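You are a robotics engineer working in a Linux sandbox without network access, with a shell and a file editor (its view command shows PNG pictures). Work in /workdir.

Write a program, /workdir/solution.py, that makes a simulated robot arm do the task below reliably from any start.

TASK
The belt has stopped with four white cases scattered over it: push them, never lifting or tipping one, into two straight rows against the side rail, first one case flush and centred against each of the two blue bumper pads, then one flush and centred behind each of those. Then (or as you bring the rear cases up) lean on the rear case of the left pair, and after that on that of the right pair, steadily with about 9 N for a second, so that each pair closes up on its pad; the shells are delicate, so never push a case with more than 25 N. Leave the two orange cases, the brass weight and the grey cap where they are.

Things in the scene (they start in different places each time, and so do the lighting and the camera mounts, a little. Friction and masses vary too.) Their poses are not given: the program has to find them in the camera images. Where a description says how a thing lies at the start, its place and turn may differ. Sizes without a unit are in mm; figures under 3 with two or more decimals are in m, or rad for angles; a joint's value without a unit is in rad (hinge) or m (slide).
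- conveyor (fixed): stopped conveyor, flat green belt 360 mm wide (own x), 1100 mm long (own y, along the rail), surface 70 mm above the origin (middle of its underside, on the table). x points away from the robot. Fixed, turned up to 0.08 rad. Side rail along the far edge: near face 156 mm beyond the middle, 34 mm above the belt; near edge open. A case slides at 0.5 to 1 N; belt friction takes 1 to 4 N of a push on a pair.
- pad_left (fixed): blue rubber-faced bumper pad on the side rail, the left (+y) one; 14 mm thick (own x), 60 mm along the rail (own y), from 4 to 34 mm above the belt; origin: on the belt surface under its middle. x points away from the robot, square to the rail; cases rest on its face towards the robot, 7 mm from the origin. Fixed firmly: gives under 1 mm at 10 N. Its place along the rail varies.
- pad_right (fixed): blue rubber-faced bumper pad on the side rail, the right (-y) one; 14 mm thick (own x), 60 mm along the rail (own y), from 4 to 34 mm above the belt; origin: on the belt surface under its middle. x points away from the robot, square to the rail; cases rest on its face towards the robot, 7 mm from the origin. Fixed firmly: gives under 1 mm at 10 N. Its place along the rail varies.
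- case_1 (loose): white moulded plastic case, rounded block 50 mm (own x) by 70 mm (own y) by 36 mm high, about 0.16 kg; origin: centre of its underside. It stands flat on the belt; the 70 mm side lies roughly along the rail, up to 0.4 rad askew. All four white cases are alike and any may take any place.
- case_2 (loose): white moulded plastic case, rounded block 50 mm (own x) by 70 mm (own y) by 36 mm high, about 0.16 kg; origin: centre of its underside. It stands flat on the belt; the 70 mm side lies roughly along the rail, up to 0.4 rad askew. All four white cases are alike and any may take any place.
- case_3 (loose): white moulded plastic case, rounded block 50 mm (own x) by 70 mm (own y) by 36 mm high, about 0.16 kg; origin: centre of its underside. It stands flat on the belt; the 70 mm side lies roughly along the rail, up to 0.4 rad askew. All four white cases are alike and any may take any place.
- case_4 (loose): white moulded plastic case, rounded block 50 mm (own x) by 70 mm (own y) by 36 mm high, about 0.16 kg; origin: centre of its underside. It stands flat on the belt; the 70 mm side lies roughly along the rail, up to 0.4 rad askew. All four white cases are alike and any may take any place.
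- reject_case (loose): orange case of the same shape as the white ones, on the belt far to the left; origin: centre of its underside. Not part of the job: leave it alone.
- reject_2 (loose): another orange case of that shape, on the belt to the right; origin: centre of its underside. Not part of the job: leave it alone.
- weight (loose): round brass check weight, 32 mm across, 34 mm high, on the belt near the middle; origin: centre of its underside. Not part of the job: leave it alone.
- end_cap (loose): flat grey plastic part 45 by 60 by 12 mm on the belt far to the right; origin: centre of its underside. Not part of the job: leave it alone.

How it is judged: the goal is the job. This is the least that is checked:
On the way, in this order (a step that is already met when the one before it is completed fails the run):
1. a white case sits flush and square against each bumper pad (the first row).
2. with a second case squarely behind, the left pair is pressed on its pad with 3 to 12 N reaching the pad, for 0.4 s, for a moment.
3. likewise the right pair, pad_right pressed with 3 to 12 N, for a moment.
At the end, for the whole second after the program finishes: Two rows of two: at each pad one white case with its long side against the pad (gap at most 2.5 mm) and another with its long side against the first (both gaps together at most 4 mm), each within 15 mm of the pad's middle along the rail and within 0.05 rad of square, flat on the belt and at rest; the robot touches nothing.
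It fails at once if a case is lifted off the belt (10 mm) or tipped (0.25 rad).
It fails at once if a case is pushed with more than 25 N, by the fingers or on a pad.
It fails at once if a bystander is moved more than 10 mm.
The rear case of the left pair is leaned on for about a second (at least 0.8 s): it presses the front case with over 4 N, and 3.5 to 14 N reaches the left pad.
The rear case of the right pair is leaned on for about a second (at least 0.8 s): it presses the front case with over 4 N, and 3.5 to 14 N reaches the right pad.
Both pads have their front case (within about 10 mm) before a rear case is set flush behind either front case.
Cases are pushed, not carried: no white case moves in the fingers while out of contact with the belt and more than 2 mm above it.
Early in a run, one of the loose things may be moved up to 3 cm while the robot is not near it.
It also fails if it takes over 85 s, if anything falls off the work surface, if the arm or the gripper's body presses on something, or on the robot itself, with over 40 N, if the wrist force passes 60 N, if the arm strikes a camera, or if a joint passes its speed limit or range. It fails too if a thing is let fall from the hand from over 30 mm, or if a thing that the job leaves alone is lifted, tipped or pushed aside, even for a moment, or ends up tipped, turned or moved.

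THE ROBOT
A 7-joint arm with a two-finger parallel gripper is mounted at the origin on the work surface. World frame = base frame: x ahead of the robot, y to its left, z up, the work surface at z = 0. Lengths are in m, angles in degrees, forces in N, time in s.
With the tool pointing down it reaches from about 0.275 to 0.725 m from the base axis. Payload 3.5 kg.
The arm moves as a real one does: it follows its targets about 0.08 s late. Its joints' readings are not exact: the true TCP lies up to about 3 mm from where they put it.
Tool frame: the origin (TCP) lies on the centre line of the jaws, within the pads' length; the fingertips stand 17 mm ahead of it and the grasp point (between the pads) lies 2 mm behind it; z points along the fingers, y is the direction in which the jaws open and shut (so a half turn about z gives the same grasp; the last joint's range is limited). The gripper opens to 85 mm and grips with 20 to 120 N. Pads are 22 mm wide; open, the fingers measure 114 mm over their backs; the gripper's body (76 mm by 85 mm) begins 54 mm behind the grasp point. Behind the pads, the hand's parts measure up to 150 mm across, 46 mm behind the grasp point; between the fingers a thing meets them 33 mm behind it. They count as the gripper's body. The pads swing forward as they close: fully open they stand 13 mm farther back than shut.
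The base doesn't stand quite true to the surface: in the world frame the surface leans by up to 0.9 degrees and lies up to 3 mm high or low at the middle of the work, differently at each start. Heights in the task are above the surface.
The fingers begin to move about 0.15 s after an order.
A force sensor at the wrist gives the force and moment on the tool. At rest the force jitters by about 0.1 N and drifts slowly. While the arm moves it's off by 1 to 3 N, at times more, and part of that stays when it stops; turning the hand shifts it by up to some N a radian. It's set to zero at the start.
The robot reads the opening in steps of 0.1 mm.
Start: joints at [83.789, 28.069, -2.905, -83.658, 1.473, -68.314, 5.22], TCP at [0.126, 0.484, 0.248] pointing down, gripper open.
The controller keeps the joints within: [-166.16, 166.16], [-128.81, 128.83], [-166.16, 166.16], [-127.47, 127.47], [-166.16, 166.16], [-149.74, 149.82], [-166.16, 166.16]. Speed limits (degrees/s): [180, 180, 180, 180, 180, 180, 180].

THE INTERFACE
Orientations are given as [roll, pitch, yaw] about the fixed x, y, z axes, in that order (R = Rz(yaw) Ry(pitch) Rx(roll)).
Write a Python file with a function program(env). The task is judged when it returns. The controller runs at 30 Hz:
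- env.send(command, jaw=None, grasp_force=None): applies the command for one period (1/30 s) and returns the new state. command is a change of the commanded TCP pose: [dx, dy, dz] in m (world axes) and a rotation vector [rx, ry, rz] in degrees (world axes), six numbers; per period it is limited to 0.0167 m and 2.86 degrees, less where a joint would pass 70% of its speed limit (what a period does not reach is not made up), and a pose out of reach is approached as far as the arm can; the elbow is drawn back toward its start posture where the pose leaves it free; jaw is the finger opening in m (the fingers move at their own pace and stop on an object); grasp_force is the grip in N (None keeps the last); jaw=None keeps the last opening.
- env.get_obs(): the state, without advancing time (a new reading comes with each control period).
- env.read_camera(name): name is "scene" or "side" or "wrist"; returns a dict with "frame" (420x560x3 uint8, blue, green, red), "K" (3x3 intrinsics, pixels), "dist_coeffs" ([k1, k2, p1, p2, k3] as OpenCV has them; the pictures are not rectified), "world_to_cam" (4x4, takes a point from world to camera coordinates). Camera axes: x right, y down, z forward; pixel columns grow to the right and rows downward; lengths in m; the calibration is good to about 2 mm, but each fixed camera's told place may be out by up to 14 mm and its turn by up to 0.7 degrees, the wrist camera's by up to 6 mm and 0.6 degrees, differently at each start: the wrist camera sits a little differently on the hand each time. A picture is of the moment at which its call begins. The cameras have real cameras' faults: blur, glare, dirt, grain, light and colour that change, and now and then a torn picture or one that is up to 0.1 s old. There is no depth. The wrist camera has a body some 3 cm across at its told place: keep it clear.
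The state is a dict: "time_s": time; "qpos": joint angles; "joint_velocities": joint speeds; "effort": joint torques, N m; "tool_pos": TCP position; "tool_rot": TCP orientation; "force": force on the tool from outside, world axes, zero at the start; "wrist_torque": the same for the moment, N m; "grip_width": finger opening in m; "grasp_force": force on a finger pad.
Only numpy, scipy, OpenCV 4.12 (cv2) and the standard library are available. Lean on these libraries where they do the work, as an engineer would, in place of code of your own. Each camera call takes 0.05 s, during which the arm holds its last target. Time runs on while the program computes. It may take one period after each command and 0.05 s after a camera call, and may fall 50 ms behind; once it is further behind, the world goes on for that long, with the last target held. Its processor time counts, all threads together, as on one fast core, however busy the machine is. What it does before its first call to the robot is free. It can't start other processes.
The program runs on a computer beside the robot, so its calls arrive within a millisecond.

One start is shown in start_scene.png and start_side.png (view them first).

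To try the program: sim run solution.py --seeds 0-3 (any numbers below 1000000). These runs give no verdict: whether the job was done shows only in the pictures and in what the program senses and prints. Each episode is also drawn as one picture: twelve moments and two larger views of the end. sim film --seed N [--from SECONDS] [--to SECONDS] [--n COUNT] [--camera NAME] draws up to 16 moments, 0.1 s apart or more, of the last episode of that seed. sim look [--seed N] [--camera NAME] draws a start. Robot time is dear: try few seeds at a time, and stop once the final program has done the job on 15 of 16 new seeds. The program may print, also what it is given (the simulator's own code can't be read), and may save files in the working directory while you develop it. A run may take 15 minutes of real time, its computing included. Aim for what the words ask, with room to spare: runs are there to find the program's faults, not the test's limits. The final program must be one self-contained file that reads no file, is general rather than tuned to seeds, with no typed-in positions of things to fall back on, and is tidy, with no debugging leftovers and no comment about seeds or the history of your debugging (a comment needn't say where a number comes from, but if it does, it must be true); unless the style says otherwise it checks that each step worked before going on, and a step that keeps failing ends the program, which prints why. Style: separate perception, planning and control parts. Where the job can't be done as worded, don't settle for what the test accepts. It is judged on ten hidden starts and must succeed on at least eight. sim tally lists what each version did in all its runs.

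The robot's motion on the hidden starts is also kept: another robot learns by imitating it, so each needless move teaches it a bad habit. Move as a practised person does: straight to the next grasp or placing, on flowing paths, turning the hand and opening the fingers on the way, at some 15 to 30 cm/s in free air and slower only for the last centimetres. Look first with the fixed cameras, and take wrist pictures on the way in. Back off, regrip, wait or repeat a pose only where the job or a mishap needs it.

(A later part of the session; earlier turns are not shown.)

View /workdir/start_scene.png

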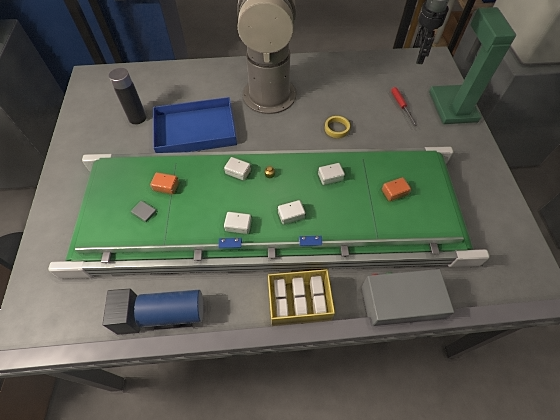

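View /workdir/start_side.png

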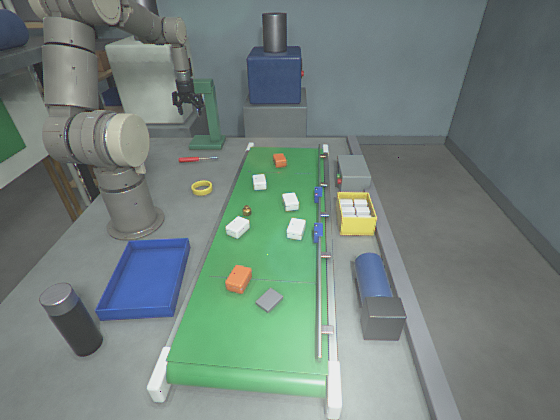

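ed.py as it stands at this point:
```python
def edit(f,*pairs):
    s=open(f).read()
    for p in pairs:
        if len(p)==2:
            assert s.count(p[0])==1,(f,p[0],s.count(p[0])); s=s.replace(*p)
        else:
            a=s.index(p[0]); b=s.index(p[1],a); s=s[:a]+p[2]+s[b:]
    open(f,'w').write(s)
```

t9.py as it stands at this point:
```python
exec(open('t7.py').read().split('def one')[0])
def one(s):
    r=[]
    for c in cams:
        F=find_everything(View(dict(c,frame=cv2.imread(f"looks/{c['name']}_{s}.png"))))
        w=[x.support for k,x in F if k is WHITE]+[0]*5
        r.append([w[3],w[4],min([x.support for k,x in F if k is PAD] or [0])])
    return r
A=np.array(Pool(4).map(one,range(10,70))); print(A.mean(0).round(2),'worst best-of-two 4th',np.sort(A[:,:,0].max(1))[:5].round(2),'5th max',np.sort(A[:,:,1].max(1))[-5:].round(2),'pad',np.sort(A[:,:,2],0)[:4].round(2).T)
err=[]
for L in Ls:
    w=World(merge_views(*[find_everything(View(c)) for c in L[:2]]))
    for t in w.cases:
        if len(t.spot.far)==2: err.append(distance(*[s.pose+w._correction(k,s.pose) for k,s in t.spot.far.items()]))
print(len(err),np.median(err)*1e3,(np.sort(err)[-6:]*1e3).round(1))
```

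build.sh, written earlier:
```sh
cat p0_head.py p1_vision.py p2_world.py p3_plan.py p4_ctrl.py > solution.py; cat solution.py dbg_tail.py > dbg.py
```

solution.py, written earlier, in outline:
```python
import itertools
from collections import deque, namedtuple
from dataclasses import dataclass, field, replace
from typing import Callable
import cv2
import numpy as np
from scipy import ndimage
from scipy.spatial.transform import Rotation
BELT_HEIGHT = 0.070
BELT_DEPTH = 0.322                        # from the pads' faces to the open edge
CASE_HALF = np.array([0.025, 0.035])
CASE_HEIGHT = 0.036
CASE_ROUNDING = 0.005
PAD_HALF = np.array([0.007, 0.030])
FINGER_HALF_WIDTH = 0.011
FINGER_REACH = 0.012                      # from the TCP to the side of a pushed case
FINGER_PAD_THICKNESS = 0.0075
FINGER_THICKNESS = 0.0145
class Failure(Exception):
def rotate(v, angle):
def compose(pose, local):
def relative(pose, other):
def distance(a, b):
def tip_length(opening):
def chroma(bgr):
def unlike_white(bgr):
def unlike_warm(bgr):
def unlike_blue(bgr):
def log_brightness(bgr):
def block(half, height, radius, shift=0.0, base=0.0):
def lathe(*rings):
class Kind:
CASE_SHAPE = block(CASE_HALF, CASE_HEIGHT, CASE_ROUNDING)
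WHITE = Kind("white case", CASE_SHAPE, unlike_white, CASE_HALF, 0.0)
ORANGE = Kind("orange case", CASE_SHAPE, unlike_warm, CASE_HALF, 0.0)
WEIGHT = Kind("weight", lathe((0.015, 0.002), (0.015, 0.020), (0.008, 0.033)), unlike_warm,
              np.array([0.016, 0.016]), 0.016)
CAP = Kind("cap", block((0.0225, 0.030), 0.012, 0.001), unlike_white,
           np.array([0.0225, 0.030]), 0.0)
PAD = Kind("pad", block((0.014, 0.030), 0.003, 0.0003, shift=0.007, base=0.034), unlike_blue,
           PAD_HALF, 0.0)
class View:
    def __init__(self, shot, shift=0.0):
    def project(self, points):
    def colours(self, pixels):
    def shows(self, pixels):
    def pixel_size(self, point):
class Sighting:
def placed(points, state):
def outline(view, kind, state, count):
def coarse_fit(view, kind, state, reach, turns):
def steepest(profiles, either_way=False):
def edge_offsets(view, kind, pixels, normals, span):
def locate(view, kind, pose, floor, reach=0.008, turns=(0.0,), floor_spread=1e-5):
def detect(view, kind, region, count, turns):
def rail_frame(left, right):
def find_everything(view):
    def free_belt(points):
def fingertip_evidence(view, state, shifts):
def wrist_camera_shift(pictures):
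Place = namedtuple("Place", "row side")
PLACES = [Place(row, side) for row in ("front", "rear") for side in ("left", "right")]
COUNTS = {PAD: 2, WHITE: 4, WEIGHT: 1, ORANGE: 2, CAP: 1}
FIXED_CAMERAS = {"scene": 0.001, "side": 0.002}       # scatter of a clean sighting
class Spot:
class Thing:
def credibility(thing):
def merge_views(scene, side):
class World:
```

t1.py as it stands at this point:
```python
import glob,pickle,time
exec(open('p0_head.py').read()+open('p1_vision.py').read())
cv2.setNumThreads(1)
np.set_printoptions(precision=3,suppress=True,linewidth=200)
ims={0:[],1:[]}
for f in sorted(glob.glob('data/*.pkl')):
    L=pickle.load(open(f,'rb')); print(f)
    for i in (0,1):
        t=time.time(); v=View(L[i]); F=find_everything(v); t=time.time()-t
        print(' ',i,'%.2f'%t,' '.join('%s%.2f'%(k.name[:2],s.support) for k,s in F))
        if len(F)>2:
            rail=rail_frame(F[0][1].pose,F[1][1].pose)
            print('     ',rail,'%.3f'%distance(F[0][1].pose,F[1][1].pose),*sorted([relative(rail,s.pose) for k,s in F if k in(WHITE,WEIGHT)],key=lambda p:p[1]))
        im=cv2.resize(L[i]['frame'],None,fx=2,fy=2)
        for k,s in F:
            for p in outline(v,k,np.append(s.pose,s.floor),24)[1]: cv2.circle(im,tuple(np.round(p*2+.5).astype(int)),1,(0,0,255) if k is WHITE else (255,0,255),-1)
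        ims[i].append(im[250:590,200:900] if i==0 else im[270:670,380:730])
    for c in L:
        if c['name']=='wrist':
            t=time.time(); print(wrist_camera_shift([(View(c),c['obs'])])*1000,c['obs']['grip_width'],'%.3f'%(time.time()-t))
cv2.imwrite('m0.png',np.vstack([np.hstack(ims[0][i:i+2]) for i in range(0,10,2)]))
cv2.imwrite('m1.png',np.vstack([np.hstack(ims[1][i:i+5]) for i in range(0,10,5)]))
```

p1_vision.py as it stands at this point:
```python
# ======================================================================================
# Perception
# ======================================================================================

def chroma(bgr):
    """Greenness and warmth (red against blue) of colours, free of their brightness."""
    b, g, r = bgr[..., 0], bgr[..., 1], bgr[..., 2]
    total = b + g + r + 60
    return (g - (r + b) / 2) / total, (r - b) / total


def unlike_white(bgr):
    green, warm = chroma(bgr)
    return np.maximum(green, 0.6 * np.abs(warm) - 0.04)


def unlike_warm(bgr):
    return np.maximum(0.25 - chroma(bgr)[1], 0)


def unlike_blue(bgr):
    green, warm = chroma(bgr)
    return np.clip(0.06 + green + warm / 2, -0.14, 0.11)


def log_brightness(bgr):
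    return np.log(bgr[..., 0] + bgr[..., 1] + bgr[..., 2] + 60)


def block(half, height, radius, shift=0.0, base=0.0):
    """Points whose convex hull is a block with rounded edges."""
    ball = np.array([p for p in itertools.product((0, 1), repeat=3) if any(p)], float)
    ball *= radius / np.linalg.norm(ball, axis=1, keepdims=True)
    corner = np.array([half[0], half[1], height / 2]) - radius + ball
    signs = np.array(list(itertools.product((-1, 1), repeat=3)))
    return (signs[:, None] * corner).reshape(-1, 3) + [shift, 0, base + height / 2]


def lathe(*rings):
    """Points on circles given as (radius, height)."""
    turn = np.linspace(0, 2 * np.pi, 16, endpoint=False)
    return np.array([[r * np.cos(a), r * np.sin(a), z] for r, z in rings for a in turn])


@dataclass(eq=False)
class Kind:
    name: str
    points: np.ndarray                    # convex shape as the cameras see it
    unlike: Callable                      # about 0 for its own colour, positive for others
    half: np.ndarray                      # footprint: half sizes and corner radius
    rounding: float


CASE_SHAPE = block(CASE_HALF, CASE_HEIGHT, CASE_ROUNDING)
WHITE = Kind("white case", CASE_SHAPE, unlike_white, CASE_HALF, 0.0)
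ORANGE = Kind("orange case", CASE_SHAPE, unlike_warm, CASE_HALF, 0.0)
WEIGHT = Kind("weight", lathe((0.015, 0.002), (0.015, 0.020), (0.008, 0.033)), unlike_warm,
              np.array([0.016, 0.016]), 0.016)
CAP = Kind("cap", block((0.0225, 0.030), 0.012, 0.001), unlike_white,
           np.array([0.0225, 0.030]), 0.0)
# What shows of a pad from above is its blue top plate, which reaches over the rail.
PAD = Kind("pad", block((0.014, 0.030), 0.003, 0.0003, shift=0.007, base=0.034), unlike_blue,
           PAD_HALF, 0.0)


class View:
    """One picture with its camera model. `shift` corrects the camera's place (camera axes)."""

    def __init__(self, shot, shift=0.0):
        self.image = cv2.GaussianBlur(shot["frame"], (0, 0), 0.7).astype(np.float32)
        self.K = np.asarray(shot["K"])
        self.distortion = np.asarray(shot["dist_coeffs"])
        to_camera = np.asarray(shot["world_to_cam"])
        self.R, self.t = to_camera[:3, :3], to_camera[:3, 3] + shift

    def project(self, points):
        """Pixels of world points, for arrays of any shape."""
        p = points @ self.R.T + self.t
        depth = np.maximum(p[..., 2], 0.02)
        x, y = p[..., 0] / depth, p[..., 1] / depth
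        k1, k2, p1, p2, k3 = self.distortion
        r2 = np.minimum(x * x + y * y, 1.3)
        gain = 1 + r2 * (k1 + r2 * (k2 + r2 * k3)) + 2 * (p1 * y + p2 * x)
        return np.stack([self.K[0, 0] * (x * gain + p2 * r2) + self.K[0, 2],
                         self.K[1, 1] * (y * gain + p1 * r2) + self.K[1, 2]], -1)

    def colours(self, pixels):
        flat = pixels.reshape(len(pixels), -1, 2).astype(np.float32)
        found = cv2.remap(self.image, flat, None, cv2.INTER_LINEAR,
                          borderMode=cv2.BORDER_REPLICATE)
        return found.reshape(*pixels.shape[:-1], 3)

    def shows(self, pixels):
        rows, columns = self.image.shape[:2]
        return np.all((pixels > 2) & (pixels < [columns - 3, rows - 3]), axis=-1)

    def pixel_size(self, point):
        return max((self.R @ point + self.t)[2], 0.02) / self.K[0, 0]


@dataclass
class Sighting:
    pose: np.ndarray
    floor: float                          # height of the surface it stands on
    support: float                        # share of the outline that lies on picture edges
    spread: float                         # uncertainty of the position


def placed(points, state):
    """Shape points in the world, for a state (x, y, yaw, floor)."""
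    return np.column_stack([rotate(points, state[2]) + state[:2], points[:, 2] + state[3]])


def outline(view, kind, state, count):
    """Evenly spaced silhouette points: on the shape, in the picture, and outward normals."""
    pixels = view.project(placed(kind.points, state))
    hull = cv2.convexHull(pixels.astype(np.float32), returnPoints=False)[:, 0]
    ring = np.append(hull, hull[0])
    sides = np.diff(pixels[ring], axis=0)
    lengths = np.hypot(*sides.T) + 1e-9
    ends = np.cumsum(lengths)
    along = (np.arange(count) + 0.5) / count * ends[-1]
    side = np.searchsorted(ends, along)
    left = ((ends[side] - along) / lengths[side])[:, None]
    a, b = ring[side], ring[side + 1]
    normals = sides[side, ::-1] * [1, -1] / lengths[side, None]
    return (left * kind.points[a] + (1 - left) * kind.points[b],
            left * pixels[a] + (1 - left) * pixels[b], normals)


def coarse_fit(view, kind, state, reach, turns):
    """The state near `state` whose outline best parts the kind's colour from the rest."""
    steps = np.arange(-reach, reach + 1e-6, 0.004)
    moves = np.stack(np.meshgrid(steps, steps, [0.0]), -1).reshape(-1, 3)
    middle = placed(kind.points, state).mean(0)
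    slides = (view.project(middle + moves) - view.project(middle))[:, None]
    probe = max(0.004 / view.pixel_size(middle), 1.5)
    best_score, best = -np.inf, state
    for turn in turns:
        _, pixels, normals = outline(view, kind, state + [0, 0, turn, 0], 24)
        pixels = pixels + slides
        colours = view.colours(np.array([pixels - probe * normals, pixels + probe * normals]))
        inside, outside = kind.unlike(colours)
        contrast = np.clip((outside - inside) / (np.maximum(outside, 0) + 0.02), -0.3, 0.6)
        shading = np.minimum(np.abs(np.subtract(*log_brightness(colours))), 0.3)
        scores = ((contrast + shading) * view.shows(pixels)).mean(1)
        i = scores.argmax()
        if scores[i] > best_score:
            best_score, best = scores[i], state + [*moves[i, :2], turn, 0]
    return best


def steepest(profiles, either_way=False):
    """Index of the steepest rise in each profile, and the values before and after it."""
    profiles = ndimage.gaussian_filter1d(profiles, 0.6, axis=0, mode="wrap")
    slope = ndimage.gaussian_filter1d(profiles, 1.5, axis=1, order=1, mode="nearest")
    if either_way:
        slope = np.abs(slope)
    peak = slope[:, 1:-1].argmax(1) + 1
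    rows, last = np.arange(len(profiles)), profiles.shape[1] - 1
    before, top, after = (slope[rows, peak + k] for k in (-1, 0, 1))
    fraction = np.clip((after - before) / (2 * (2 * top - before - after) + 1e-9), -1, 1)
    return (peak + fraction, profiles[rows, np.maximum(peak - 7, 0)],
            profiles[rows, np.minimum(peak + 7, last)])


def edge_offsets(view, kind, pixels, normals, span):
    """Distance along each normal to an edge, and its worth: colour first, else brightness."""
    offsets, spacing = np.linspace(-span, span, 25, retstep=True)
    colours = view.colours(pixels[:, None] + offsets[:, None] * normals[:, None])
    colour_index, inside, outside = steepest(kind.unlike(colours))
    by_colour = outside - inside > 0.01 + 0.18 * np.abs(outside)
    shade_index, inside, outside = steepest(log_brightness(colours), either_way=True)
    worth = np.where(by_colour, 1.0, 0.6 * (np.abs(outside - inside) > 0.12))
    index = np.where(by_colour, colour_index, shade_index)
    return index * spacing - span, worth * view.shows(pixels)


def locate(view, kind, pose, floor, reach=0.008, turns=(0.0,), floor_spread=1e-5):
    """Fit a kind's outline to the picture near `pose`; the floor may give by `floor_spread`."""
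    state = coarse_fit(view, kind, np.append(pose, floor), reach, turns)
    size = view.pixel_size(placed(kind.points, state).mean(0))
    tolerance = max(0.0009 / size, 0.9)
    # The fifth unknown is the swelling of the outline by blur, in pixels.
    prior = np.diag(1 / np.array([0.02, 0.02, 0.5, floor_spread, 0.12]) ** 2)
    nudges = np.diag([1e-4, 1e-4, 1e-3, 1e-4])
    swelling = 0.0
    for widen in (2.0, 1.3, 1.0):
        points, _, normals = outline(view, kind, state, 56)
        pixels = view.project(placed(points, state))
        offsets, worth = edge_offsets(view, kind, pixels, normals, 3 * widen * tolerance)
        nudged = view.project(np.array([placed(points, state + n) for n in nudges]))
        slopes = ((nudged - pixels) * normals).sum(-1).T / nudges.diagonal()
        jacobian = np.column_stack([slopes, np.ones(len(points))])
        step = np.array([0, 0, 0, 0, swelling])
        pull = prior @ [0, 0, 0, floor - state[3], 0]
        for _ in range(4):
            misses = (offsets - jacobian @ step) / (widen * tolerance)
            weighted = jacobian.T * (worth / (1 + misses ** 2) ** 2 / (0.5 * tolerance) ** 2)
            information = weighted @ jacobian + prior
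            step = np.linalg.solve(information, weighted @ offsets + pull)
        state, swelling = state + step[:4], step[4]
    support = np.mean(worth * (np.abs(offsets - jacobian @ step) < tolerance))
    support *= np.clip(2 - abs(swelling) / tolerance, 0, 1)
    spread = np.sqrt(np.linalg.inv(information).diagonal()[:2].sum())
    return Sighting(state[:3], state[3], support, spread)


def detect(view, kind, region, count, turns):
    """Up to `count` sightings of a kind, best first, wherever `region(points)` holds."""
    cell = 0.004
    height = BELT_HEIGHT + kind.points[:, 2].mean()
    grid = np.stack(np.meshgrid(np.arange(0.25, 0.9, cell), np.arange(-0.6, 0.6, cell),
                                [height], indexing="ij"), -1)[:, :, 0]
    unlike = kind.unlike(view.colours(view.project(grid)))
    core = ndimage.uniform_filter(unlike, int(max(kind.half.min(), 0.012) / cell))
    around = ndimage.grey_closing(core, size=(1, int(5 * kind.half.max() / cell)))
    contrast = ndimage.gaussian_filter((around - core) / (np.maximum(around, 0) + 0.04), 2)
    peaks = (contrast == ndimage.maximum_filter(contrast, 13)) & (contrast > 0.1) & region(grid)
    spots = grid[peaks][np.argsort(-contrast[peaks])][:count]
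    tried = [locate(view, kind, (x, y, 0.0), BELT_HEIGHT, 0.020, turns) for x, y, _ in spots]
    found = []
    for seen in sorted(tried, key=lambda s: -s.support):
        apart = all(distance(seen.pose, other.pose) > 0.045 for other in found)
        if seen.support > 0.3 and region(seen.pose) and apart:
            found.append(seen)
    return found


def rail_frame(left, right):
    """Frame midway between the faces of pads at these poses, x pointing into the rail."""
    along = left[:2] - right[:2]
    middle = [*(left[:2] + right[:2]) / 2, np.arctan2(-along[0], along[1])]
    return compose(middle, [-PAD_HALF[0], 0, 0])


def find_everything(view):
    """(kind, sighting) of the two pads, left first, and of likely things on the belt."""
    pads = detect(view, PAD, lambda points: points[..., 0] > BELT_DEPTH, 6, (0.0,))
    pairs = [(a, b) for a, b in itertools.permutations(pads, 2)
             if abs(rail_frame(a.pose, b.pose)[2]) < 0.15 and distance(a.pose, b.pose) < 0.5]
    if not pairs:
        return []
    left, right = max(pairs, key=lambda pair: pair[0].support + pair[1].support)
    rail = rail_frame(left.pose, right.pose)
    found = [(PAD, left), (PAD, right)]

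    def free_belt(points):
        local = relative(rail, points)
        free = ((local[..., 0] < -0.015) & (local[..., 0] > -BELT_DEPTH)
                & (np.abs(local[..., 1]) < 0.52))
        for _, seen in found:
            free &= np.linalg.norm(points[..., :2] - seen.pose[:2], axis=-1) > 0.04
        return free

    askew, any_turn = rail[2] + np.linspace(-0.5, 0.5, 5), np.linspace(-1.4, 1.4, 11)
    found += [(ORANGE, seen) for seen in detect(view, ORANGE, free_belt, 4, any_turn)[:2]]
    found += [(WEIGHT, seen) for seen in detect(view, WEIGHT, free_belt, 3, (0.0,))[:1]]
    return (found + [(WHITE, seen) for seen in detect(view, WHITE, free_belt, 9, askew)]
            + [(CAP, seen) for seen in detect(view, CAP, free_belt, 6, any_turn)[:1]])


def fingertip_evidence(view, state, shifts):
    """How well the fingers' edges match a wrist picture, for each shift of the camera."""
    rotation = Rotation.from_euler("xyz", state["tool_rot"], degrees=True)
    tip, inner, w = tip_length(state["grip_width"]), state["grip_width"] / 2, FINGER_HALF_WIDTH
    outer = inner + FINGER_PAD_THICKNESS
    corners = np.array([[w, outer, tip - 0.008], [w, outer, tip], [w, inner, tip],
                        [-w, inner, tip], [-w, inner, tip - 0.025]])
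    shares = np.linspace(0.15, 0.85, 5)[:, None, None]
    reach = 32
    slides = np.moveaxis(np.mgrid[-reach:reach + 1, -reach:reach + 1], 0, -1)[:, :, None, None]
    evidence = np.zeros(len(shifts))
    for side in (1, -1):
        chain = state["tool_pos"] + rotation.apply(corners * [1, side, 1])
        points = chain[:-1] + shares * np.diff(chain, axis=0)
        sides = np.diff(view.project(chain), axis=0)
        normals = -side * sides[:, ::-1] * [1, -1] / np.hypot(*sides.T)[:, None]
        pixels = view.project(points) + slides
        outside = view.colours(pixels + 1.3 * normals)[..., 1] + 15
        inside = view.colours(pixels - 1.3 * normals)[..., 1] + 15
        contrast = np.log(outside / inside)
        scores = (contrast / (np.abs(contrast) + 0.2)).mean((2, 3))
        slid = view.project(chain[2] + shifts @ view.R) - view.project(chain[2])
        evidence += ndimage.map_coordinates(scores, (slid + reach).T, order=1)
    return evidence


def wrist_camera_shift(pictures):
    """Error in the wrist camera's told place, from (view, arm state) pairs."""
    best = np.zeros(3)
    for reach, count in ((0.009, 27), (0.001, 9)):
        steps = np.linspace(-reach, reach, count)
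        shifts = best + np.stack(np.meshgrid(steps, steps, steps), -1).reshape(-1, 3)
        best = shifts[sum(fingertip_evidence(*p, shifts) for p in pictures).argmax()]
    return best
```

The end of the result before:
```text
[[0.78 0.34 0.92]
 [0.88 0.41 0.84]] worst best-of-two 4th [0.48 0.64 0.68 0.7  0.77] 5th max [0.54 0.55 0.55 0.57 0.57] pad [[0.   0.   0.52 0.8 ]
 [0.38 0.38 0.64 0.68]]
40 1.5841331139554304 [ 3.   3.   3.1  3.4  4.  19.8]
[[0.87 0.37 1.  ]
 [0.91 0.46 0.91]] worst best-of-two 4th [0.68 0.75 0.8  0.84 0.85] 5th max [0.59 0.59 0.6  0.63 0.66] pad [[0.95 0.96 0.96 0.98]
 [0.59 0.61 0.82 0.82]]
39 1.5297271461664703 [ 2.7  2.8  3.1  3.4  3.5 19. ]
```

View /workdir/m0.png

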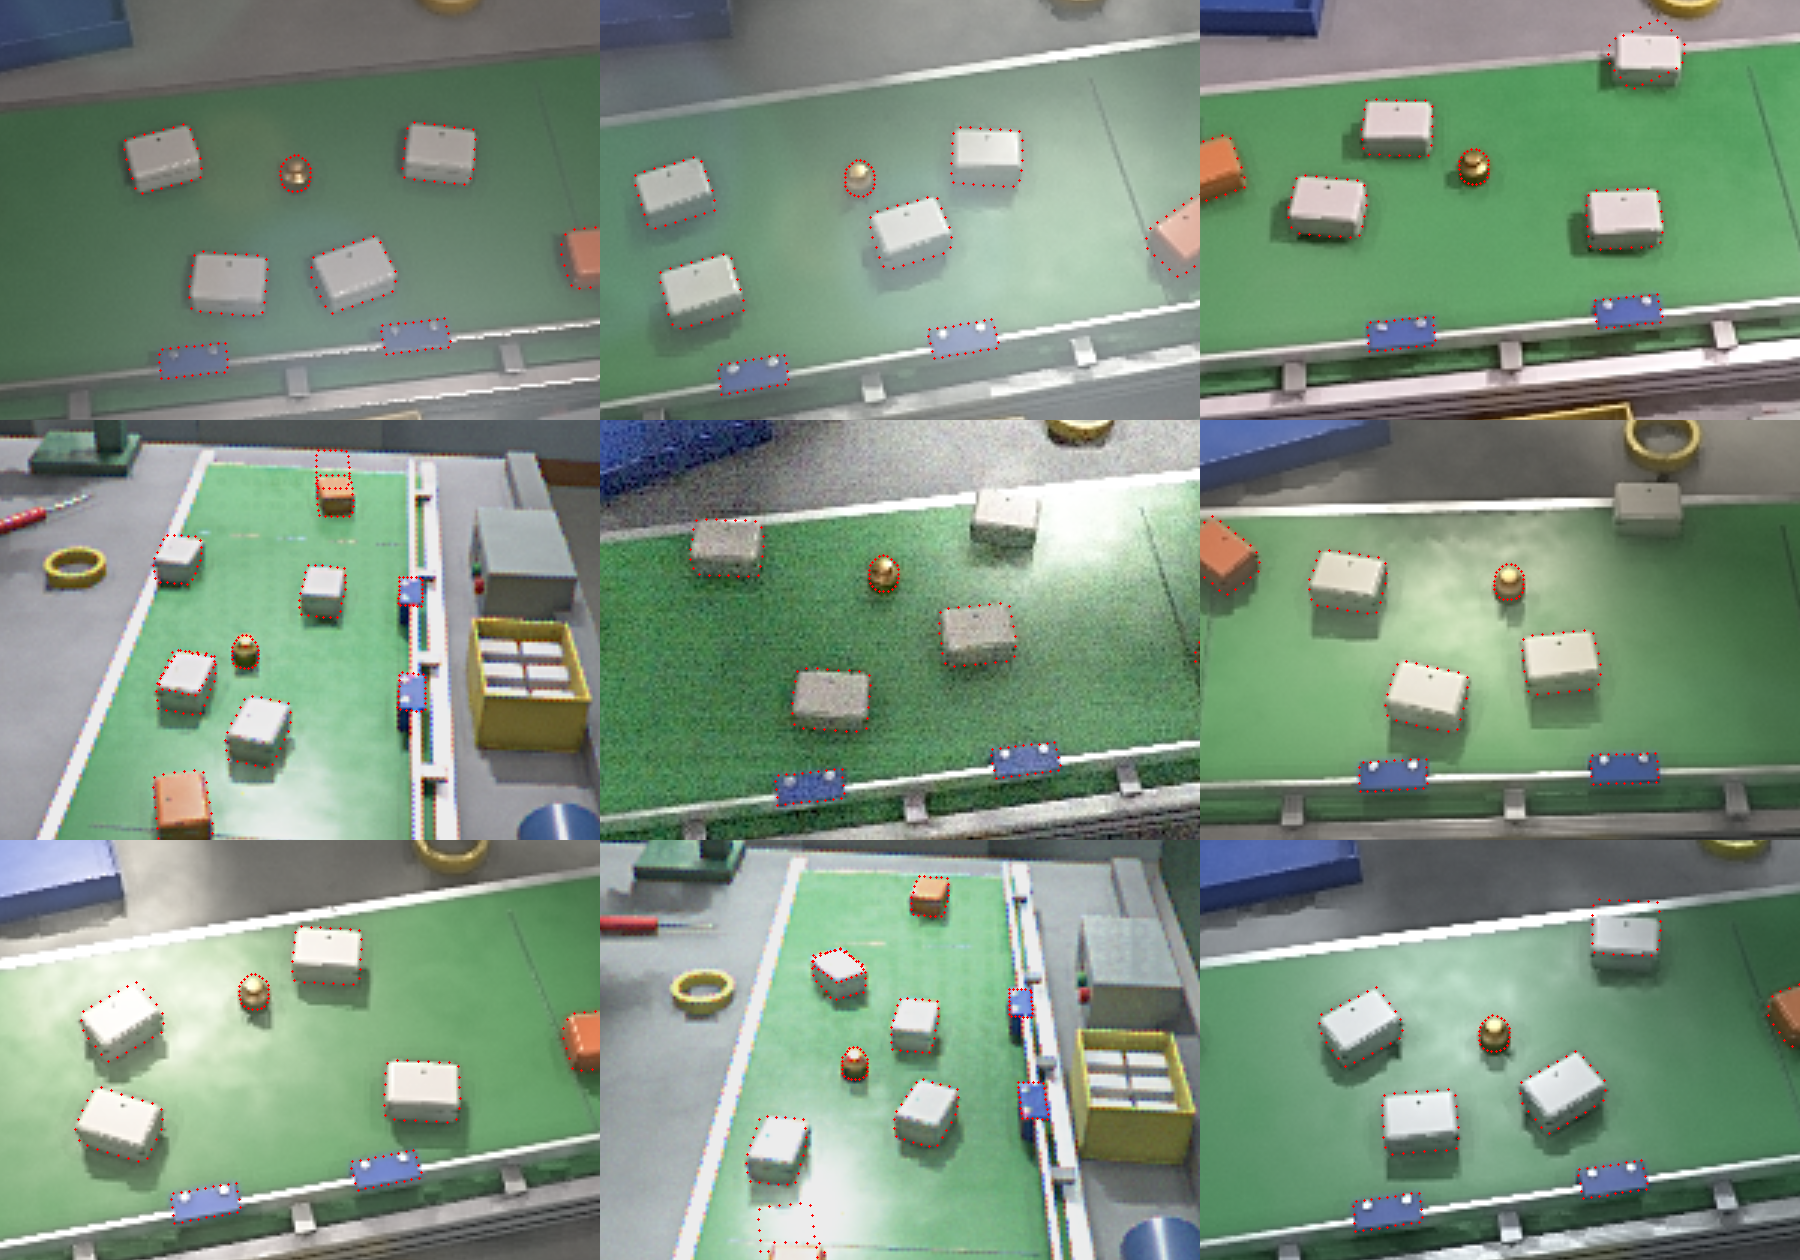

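```bash
cd /workdir; export OMP_NUM_THREADS=1; python3 - <<'E'
from ed import edit
edit('p1_vision.py',("    contrast = ndimage.gaussian_filter((around","    spots =",'''    contrast = region(grid) * (around - core) / (np.maximum(around, 0) + 0.04)
    contrast = ndimage.gaussian_filter(contrast, 2)
    peaks = (contrast == ndimage.maximum_filter(contrast, 13)) & (contrast > 0.1)
'''))
edit('p2_world.py',("        if moved:\n","        if moved and seen.support < 0.8:\n            return False\n        if moved:\n"))
E
sh build.sh; python3 t9.py; for s in 1 17 32 21; do sim run dbg.py --seeds $s; done | tee out.txt
```

```text
[[0.87 0.39 1.  ]
 [0.91 0.47 0.91]] worst best-of-two 4th [0.68 0.75 0.8  0.84 0.85] 5th max [0.59 0.6  0.63 0.64 0.66] pad [[0.95 0.96 0.96 0.98]
 [0.59 0.61 0.82 0.82]]
39 1.5297271461664703 [ 2.7  2.8  3.1  3.4  3.5 19. ]
seed 1: ran (32.22 s, 0.46 s of it while the program computed)
  peaks (forces smoothed over 0.04 s; joint_speed as a share of its limit): {'wrist_N': 11.2, 'joint_speed': 0.52}
  printed:
    shift [-4.4, 5.1, -3.0] t 0.425
    4.0 push face 1.6 len 38 gap 10.0 floor 67.0 room [10, 26] [46, 25] [[1, 1, 2]]
    6.6 push face 0.0 len 67 gap 10.0 floor 66.6 room [7, 30] [99, 28] [[0, 0, 4], [0, 0, 3]]
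        creep steps 20 zero [ 0.7 -0.4 -0.2]    seated front left [-0.1, -1.3, 7.0] [0, 0, 6]
    10.5 push face 1.6 len 32 gap 9.9 floor 66.3 room [10, 99] [99, 99] [[0, -1, 5]]
    13.0 push face 0.0 len 36 gap 10.1 floor 65.4 room [8, 28] [50, 26] [[0, 0, 1]]
        creep steps 17 zero [ 0.6 -0.3 -0.1]    seated front right [-0.2, 0.5, 2.8] [0, 0, 5]
    16.5 push face 0.0 len 147 gap 10.0 floor 65.1 room [9, 46] [33, 35] [[-6, -4, 10], [0, -4, 10], [0, -4, 8]]
        creep steps 17 zero [ 0.8 -0.2 -0.2] lean 4.9s peak 11.4 mean [ 8.9 -0.3 -0.8] sd [0.7 0.1 1.1] upmax 2.2    seated rear left [-0.1, 0.6, 8.3] [-1, -3, 9]
    25.5 push face 0.0 len 103 gap 9.3 floor 65.6 room [8, 43] [35, 39] [[-6, 0, 6], [0, 1, 4], [0, 2, 2]]
        creep steps 18 zero [ 0.9 -0.4  0.1] lean 2.7s peak 10.1 mean [ 8.9 -0.1 -1.3] sd [0.5 0.2 1.1] upmax 2.2    seated rear right [0.0, 0.6, 2.4] [-1, 2, 4]
    Done: both pairs are closed up on their pads.
    log 73605 t 30.925 pics 46
seed 1 drawn, picture: /workdir/pics/film_17_1.png
1 run
seed 17: ran (23.69 s, 0.14 s of it while the program computed)
  peaks (forces smoothed over 0.04 s; joint_speed as a share of its limit): {'wrist_N': 10.15, 'joint_speed': 0.33}
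  printed:
    shift [-1.4, 0.2, -6.9] t 0.2917
    3.3 push face 0.0 len 108 gap 8.5 floor 70.0 room [6, 12] [34, 10] [[0, 0, -2], [0, 0, -3], [0, 0, 2]]
        creep steps 12 zero [-1.2 -0.  -0.1]    seated front left [-0.0, 0.1, -3.4] [0, -1, 2]
    6.7 push face 0.0 len 70 gap 10.2 floor 68.6 room [9, 16] [38, 15] [[0, -1, -6], [0, 0, -3]]
        creep steps 10 zero [-0.9 -0.1  0.1]    seated front right [0.1, 0.5, 8.3] [0, 1, -1]
    10.4 push face 0.0 len 147 gap 9.3 floor 68.6 room [8, 99] [99, 78] [[-5, 0, 3], [-5, 1, 0], [0, 1, -6]]
        creep steps 17 zero [-0.8  0.4 -0.1] lean 3.0s peak 10.7 mean [ 9.1 -0.5 -0.7] sd [0.7 0.2 0.9] upmax 1.1    seated rear left [0.1, 0.8, 0.7] [0, 2, 1]
    17.8 push face 0.0 len 159 gap 10.0 floor 67.6 room [9, 69] [44, 42] [[0, 0, -4], [0, 0, 0], [0, 0, -3], [0, -1, -3]]
        creep steps 16 zero [-0.6  0.3  0.3] lean 1.4s peak 9.8 mean [ 9.   0.1 -0.1] sd [0.5 0.2 0.9] upmax 1.0    seated rear right [-0.0, -0.1, -5.7] [0, -1, -5]
    Done: both pairs are closed up on their pads.
    log 23737 t 22.3917 pics 39
seed 17 drawn, picture: /workdir/pics/film_18_17.png
1 run
seed 32: ran (22.44 s, 0.54 s of it while the program computed)
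  peaks (forces smoothed over 0.04 s; joint_speed as a share of its limit): {'wrist_N': 8.11, 'joint_speed': 0.41}
  printed:
    shift [-1.1, 2.8, -5.1] t 0.5
    4.6 push face 1.6 len 56 gap 10.1 floor 69.0 room [10, 23] [48, 24] [[1, 0, -8], [1, 0, -9]]
    7.3 push face 0.0 len 104 gap 9.9 floor 68.9 room [7, 18] [40, 17] [[0, 0, -15], [-5, -1, -7], None]
        creep steps 14 zero [ 0.3 -0.1 -0.2]    seated front right [0.1, 1.8, 5.4] [-6, -1, 0]
    11.2 push face 0.0 len 68 gap 9.6 floor 69.1 room [9, 99] [99, 99] [[-5, 0, -7], [0, 2, -8]]
        creep steps 13 zero [ 0.2 -0.1  0.2]    seated front left [-0.1, 1.8, -7.6] [-6, 2, -2]
    Trying again: the wrist camera does not find the case
    Trying again: the wrist camera does not find the case
    Trying again: the wrist camera does not find the case
    Trying again: the wrist camera does not find the case
    Trying again: the wrist camera does not find the case
    Trying again: the wrist camera does not find the case
    Trying again: the wrist camera does not find the case
    Stopped: too many mishaps, the last being: the wrist camera does not find the case
    log 2083 t 21.075 pics 84
seed 32 drawn, picture: /workdir/pics/film_19_32.png
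1 run
seed 21: ran (28.68 s, 0.5 s of it while the program computed)
  peaks (forces smoothed over 0.04 s; joint_speed as a share of its limit): {'wrist_N': 11.35, 'joint_speed': 0.43}
  printed:
    shift [0.0, 1.1, -4.4] t 0.375
    4.2 push face -1.6 len 32 gap 8.7 floor 70.0 room [10, 8] [99, 8] [[0, 1, 4]]
    6.7 push face 0.0 len 45 gap 9.9 floor 69.3 room [99, 99] [99, 61] [[0, 1, -1]]
        creep steps 16 zero [-0.7  0.1 -0.7]    seated front right [0.1, -1.2, 6.0] [0, 2, 5]
    10.3 push face 1.6 len 32 gap 10.5 floor 69.3 room [10, 99] [99, 99] [[1, 0, 3]]
    12.8 push face 0.0 len 47 gap 9.9 floor 68.8 room [8, 46] [99, 44] [[0, 0, 2], [0, -1, -7]]
        creep steps 19 zero [-0.7  0.3 -0.3]    seated front left [0.0, 0.9, 7.4] [-5, -1, 5]
    16.2 push face 0.0 len 130 gap 10.2 floor 68.0 room [9, 99] [99, 56] [[0, 1, 1], [0, 2, -1], [0, 3, -1]]
        creep steps 18 zero [-0.4  0.5  0.1] lean 1.4s peak 9.6 mean [9.  0.2 0.2] sd [0.5 0.2 1.2] upmax 2.2    seated rear left [-0.1, 0.8, 3.0] [-1, 4, 3]
    21.9 push face 0.0 len 144 gap 8.8 floor 68.7 room [7, 99] [99, 70] [[0, 0, 3], [0, 0, 1], [0, 0, 2]]
        creep steps 17 zero [-0.5  0.1 -0. ] lean 2.4s peak 11.2 mean [ 9.  0. -1.] sd [0.9 0.2 1.3] upmax 1.5    seated rear right [-0.2, 0.0, 4.8] [-1, 0, 6]
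    Done: both pairs are closed up on their pads.
    log 22244 t 27.325 pics 49
seed 21 drawn, picture: /workdir/pics/film_20_21.png
1 run
```

```bash
cd /workdir; python3 an.py 73605; python3 - <<'E'
import pickle
from solution import *
D=pickle.load(open('runs/2083.pkl','rb')); S=[c for c in D['shots'] if c['name']=='wrist']
ims=[]
pick=[c for c in S if 7.5<c['obs']['time_s']<9.5][1:4]+[c for c in S if c['obs']['time_s']>13.5][0:7:3]
for c in pick:
    v=View(c,D['shift']); h=np.r_[c['obs']['tool_pos'][:2],np.radians(c['obs']['tool_rot'][2])]
    s=locate(v,WHITE,compose(h,[.037 if c['phase']!='approach' else .047,0,0]),.069,.012,(-.15,0,.15),.003); print(relative(h,s.pose),s)
    im=c['frame'].copy()
    for q in outline(v,WHITE,np.r_[s.pose,s.floor],40)[1]: cv2.circle(im,tuple(np.round(q).astype(int)),1,(0,0,255),-1)
    ims.append(im)
cv2.imwrite('m0.png',np.vstack([np.hstack(ims[:3]),np.hstack(ims[3:])]))
L=pickle.load(open('runs/73605.pkl','rb'))['log']; C=np.cumsum([c for _,c,_ in L],0); I=[i for i,l in enumerate(L) if l[0]=='lean'][:70]
for i in I: print(((C[i]-C[I[0]])[[0,2]]*1e3).round(2),((L[i][2]['tool_pos']-L[I[0]][2]['tool_pos'])[[0,2]]*1e3).round(2),L[i][2]['force'][[0,2]].round(1),L[i][2]['tool_rot'][1].round(2))
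E
```

View /workdir/m0.png

View /workdir/m.png

```text
[ 0.03198304 -0.00077935 -0.00655994] Sighting(pose=array([ 0.59631256, -0.09860874, -0.0197393 ]), floor=np.float64(0.06885221947901171), support=np.float64(0.6107142857142858), spread=np.float64(0.00018486260138115697))
[ 0.03703296 -0.00120021 -0.00997461] Sighting(pose=array([ 0.63131727, -0.09657592, -0.03629102]), floor=np.float64(0.06880210463126803), support=np.float64(0.7535714285714284), spread=np.float64(0.00018577561797366964))
[ 0.03090719 -0.00125878 -0.00020868] Sighting(pose=array([ 0.63999153, -0.09630623, -0.03073114]), floor=np.float64(0.06902156936138278), support=np.float64(0.6142857142857142), spread=np.float64(0.00018697528700778907))
[ 0.0533282  -0.01397759  0.44277669] Sighting(pose=array([ 0.38373937,  0.20898812, -0.24855704]), floor=np.float64(0.06660330555423491), support=np.float64(0.2571428571428572), spread=np.float64(0.0010077129893755461))
[ 0.03248773  0.00423304 -0.03117593] Sighting(pose=array([ 0.35019831,  0.24869519, -0.79424433]), floor=np.float64(0.06797726463539527), support=np.float64(0.07142857142857142), spread=np.float64(0.0011888731291476533))
[0.03016921 0.00110442 0.26138848] Sighting(pose=array([ 0.34555635,  0.24628385, -0.5064613 ]), floor=np.float64(0.06813048453027888), support=np.float64(0.08571428571428572), spread=np.float64(0.0009698497073436753))
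[0. 0.] [0. 0.] [-8.1  7.3] 0.16
[-0.12  0.31] [0.   0.01] [-8.2  6.8] 0.17
[-0.16  0.64] [0.   0.01] [-8.4  7.4] 0.18
[-0.11  1.02] [0. 0.] [-8.6  8.1] 0.19
[0.08 1.38] [-0.   -0.03] [-7.8  6.8] 0.21
[0.31 1.68] [-0.02 -0.14] [-6.6  5.6] 0.23
[0.61 1.89] [-0.03 -0.26] [-5.8  4.2] 0.26
[0.94 1.97] [-0.02 -0.29] [-6.2  4.4] 0.29
[1.17 2.02] [-0.01 -0.24] [-6.6  2.7] 0.32
[1.31 2.  ] [ 0.01 -0.23] [-7.3  3. ] 0.36
[1.35 2.02] [ 0.03 -0.22] [-8.   2.6] 0.39
[1.35 2.01] [ 0.04 -0.22] [-8.4  3.1] 0.42
[1.33 2.06] [ 0.04 -0.23] [-9.1  4.5] 0.43
[1.28 2.15] [ 0.05 -0.23] [-9.5  4.4] 0.44
[1.23 2.24] [ 0.05 -0.21] [-9.5  2.8] 0.44
[1.2  2.26] [ 0.06 -0.19] [-9.6  1. ] 0.45
[1.19 2.21] [ 0.06 -0.17] [-9.7 -0.7] 0.45
[1.18 2.09] [ 0.06 -0.15] [-10.2  -1.4] 0.45
[1.13 1.99] [ 0.06 -0.15] [-10.8  -1.6] 0.46
[1.04 1.9 ] [ 0.06 -0.17] [-10.7   0.1] 0.46
[0.96 1.91] [ 0.05 -0.18] [-10.1   0.1] 0.46
[0.95 1.92] [ 0.05 -0.17] [-9.2  0.1] 0.46
[1.03 1.93] [ 0.04 -0.16] [-8.5 -0.6] 0.45
[1.17 1.9 ] [ 0.03 -0.15] [-8.1 -1.2] 0.45
[1.32 1.84] [ 0.04 -0.14] [-8.6 -1.3] 0.46
[1.39 1.78] [ 0.05 -0.17] [-9.5  0.6] 0.47
[1.36 1.8 ] [ 0.06 -0.18] [-10.6   1.7] 0.48
[1.22 1.86] [ 0.07 -0.18] [-11.6   3.3] 0.49
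[1.02 1.98] [ 0.07 -0.19] [-11.9   3.3] 0.49
[0.84 2.06] [ 0.06 -0.17] [-10.3   0.7] 0.48
[0.83 2.04] [ 0.03 -0.14] [-8.2 -1.5] 0.47
[1.03 1.93] [ 0.03 -0.08] [-7.5 -1.7] 0.45
[1.3 1.8] [0.03 0.  ] [-8.1 -1.9] 0.44
[1.46 1.71] [ 0.04 -0.03] [-8.9 -1.6] 0.45
[1.47 1.67] [ 0.05 -0.18] [-9.9  1.1] 0.46
[1.37 1.72] [ 0.06 -0.17] [-10.7   0.2] 0.47
[1.23 1.74] [ 0.07 -0.18] [-11.4   1.7] 0.48
[1.06 1.81] [ 0.08 -0.19] [-12.2   3.8] 0.49
[0.88 1.9 ] [ 0.07 -0.18] [-11.1   1.8] 0.48
[0.81 1.95] [ 0.04 -0.17] [-9.1  0.3] 0.47
[0.93 1.91] [ 0.02 -0.13] [-8.  -1.7] 0.46
[1.17 1.78] [ 0.03 -0.08] [-8. -2.] 0.44
[1.36 1.67] [ 0.04 -0.07] [-8.5 -1.9] 0.44
[1.44 1.59] [ 0.04 -0.17] [-9.6  0.2] 0.45
[1.38 1.61] [ 0.06 -0.18] [-10.4   1.1] 0.46
[1.26 1.66] [ 0.06 -0.19] [-10.8   1.5] 0.47
[1.13 1.73] [ 0.08 -0.19] [-11.8   3.8] 0.48
[0.96 1.84] [ 0.08 -0.18] [-11.7   2.8] 0.48
[0.84 1.9 ] [ 0.06 -0.18] [-10.3   1.4] 0.47
[0.84 1.91] [ 0.04 -0.15] [-8.4 -0.9] 0.46
[1.02 1.8 ] [ 0.03 -0.11] [-7.6 -1.7] 0.45
[1.27 1.68] [ 0.04 -0.09] [-8.1 -1.8] 0.44
[1.43 1.58] [ 0.04 -0.13] [-8.8 -1. ] 0.45
[1.45 1.55] [ 0.06 -0.18] [-10.    2.3] 0.46
[1.34 1.64] [ 0.06 -0.18] [-10.5   1.4] 0.46
[1.22 1.7 ] [ 0.07 -0.2 ] [-11.6   3.8] 0.47
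[1.04 1.83] [ 0.08 -0.19] [-11.8   3.6] 0.47
[0.88 1.9 ] [ 0.07 -0.19] [-11.4   3. ] 0.47
[0.78 1.96] [ 0.05 -0.16] [-9.6  0.1] 0.46
[0.87 1.89] [ 0.03 -0.12] [-8.  -1.7] 0.45
[1.08 1.76] [ 0.02 -0.06] [-7.7 -1.8] 0.44
[1.31 1.63] [ 0.04 -0.05] [-8.3 -1.8] 0.43
[1.42 1.56] [ 0.05 -0.14] [-8.7 -0.6] 0.45
[1.44 1.55] [ 0.06 -0.17] [-9.8  1.2] 0.46
[1.36 1.61] [ 0.06 -0.17] [-10.2   0.7] 0.46
[1.27 1.65] [ 0.07 -0.2 ] [-11.1   3.4] 0.47
[1.13 1.76] [ 0.08 -0.19] [-11.2   2.5] 0.47
[1.01 1.8 ] [ 0.08 -0.19] [-11.5   3.3] 0.47
[0.88 1.89] [ 0.06 -0.18] [-10.5   1.3] 0.47
[0.88 1.86] [ 0.05 -0.15] [-9.  -0.6] 0.46
```

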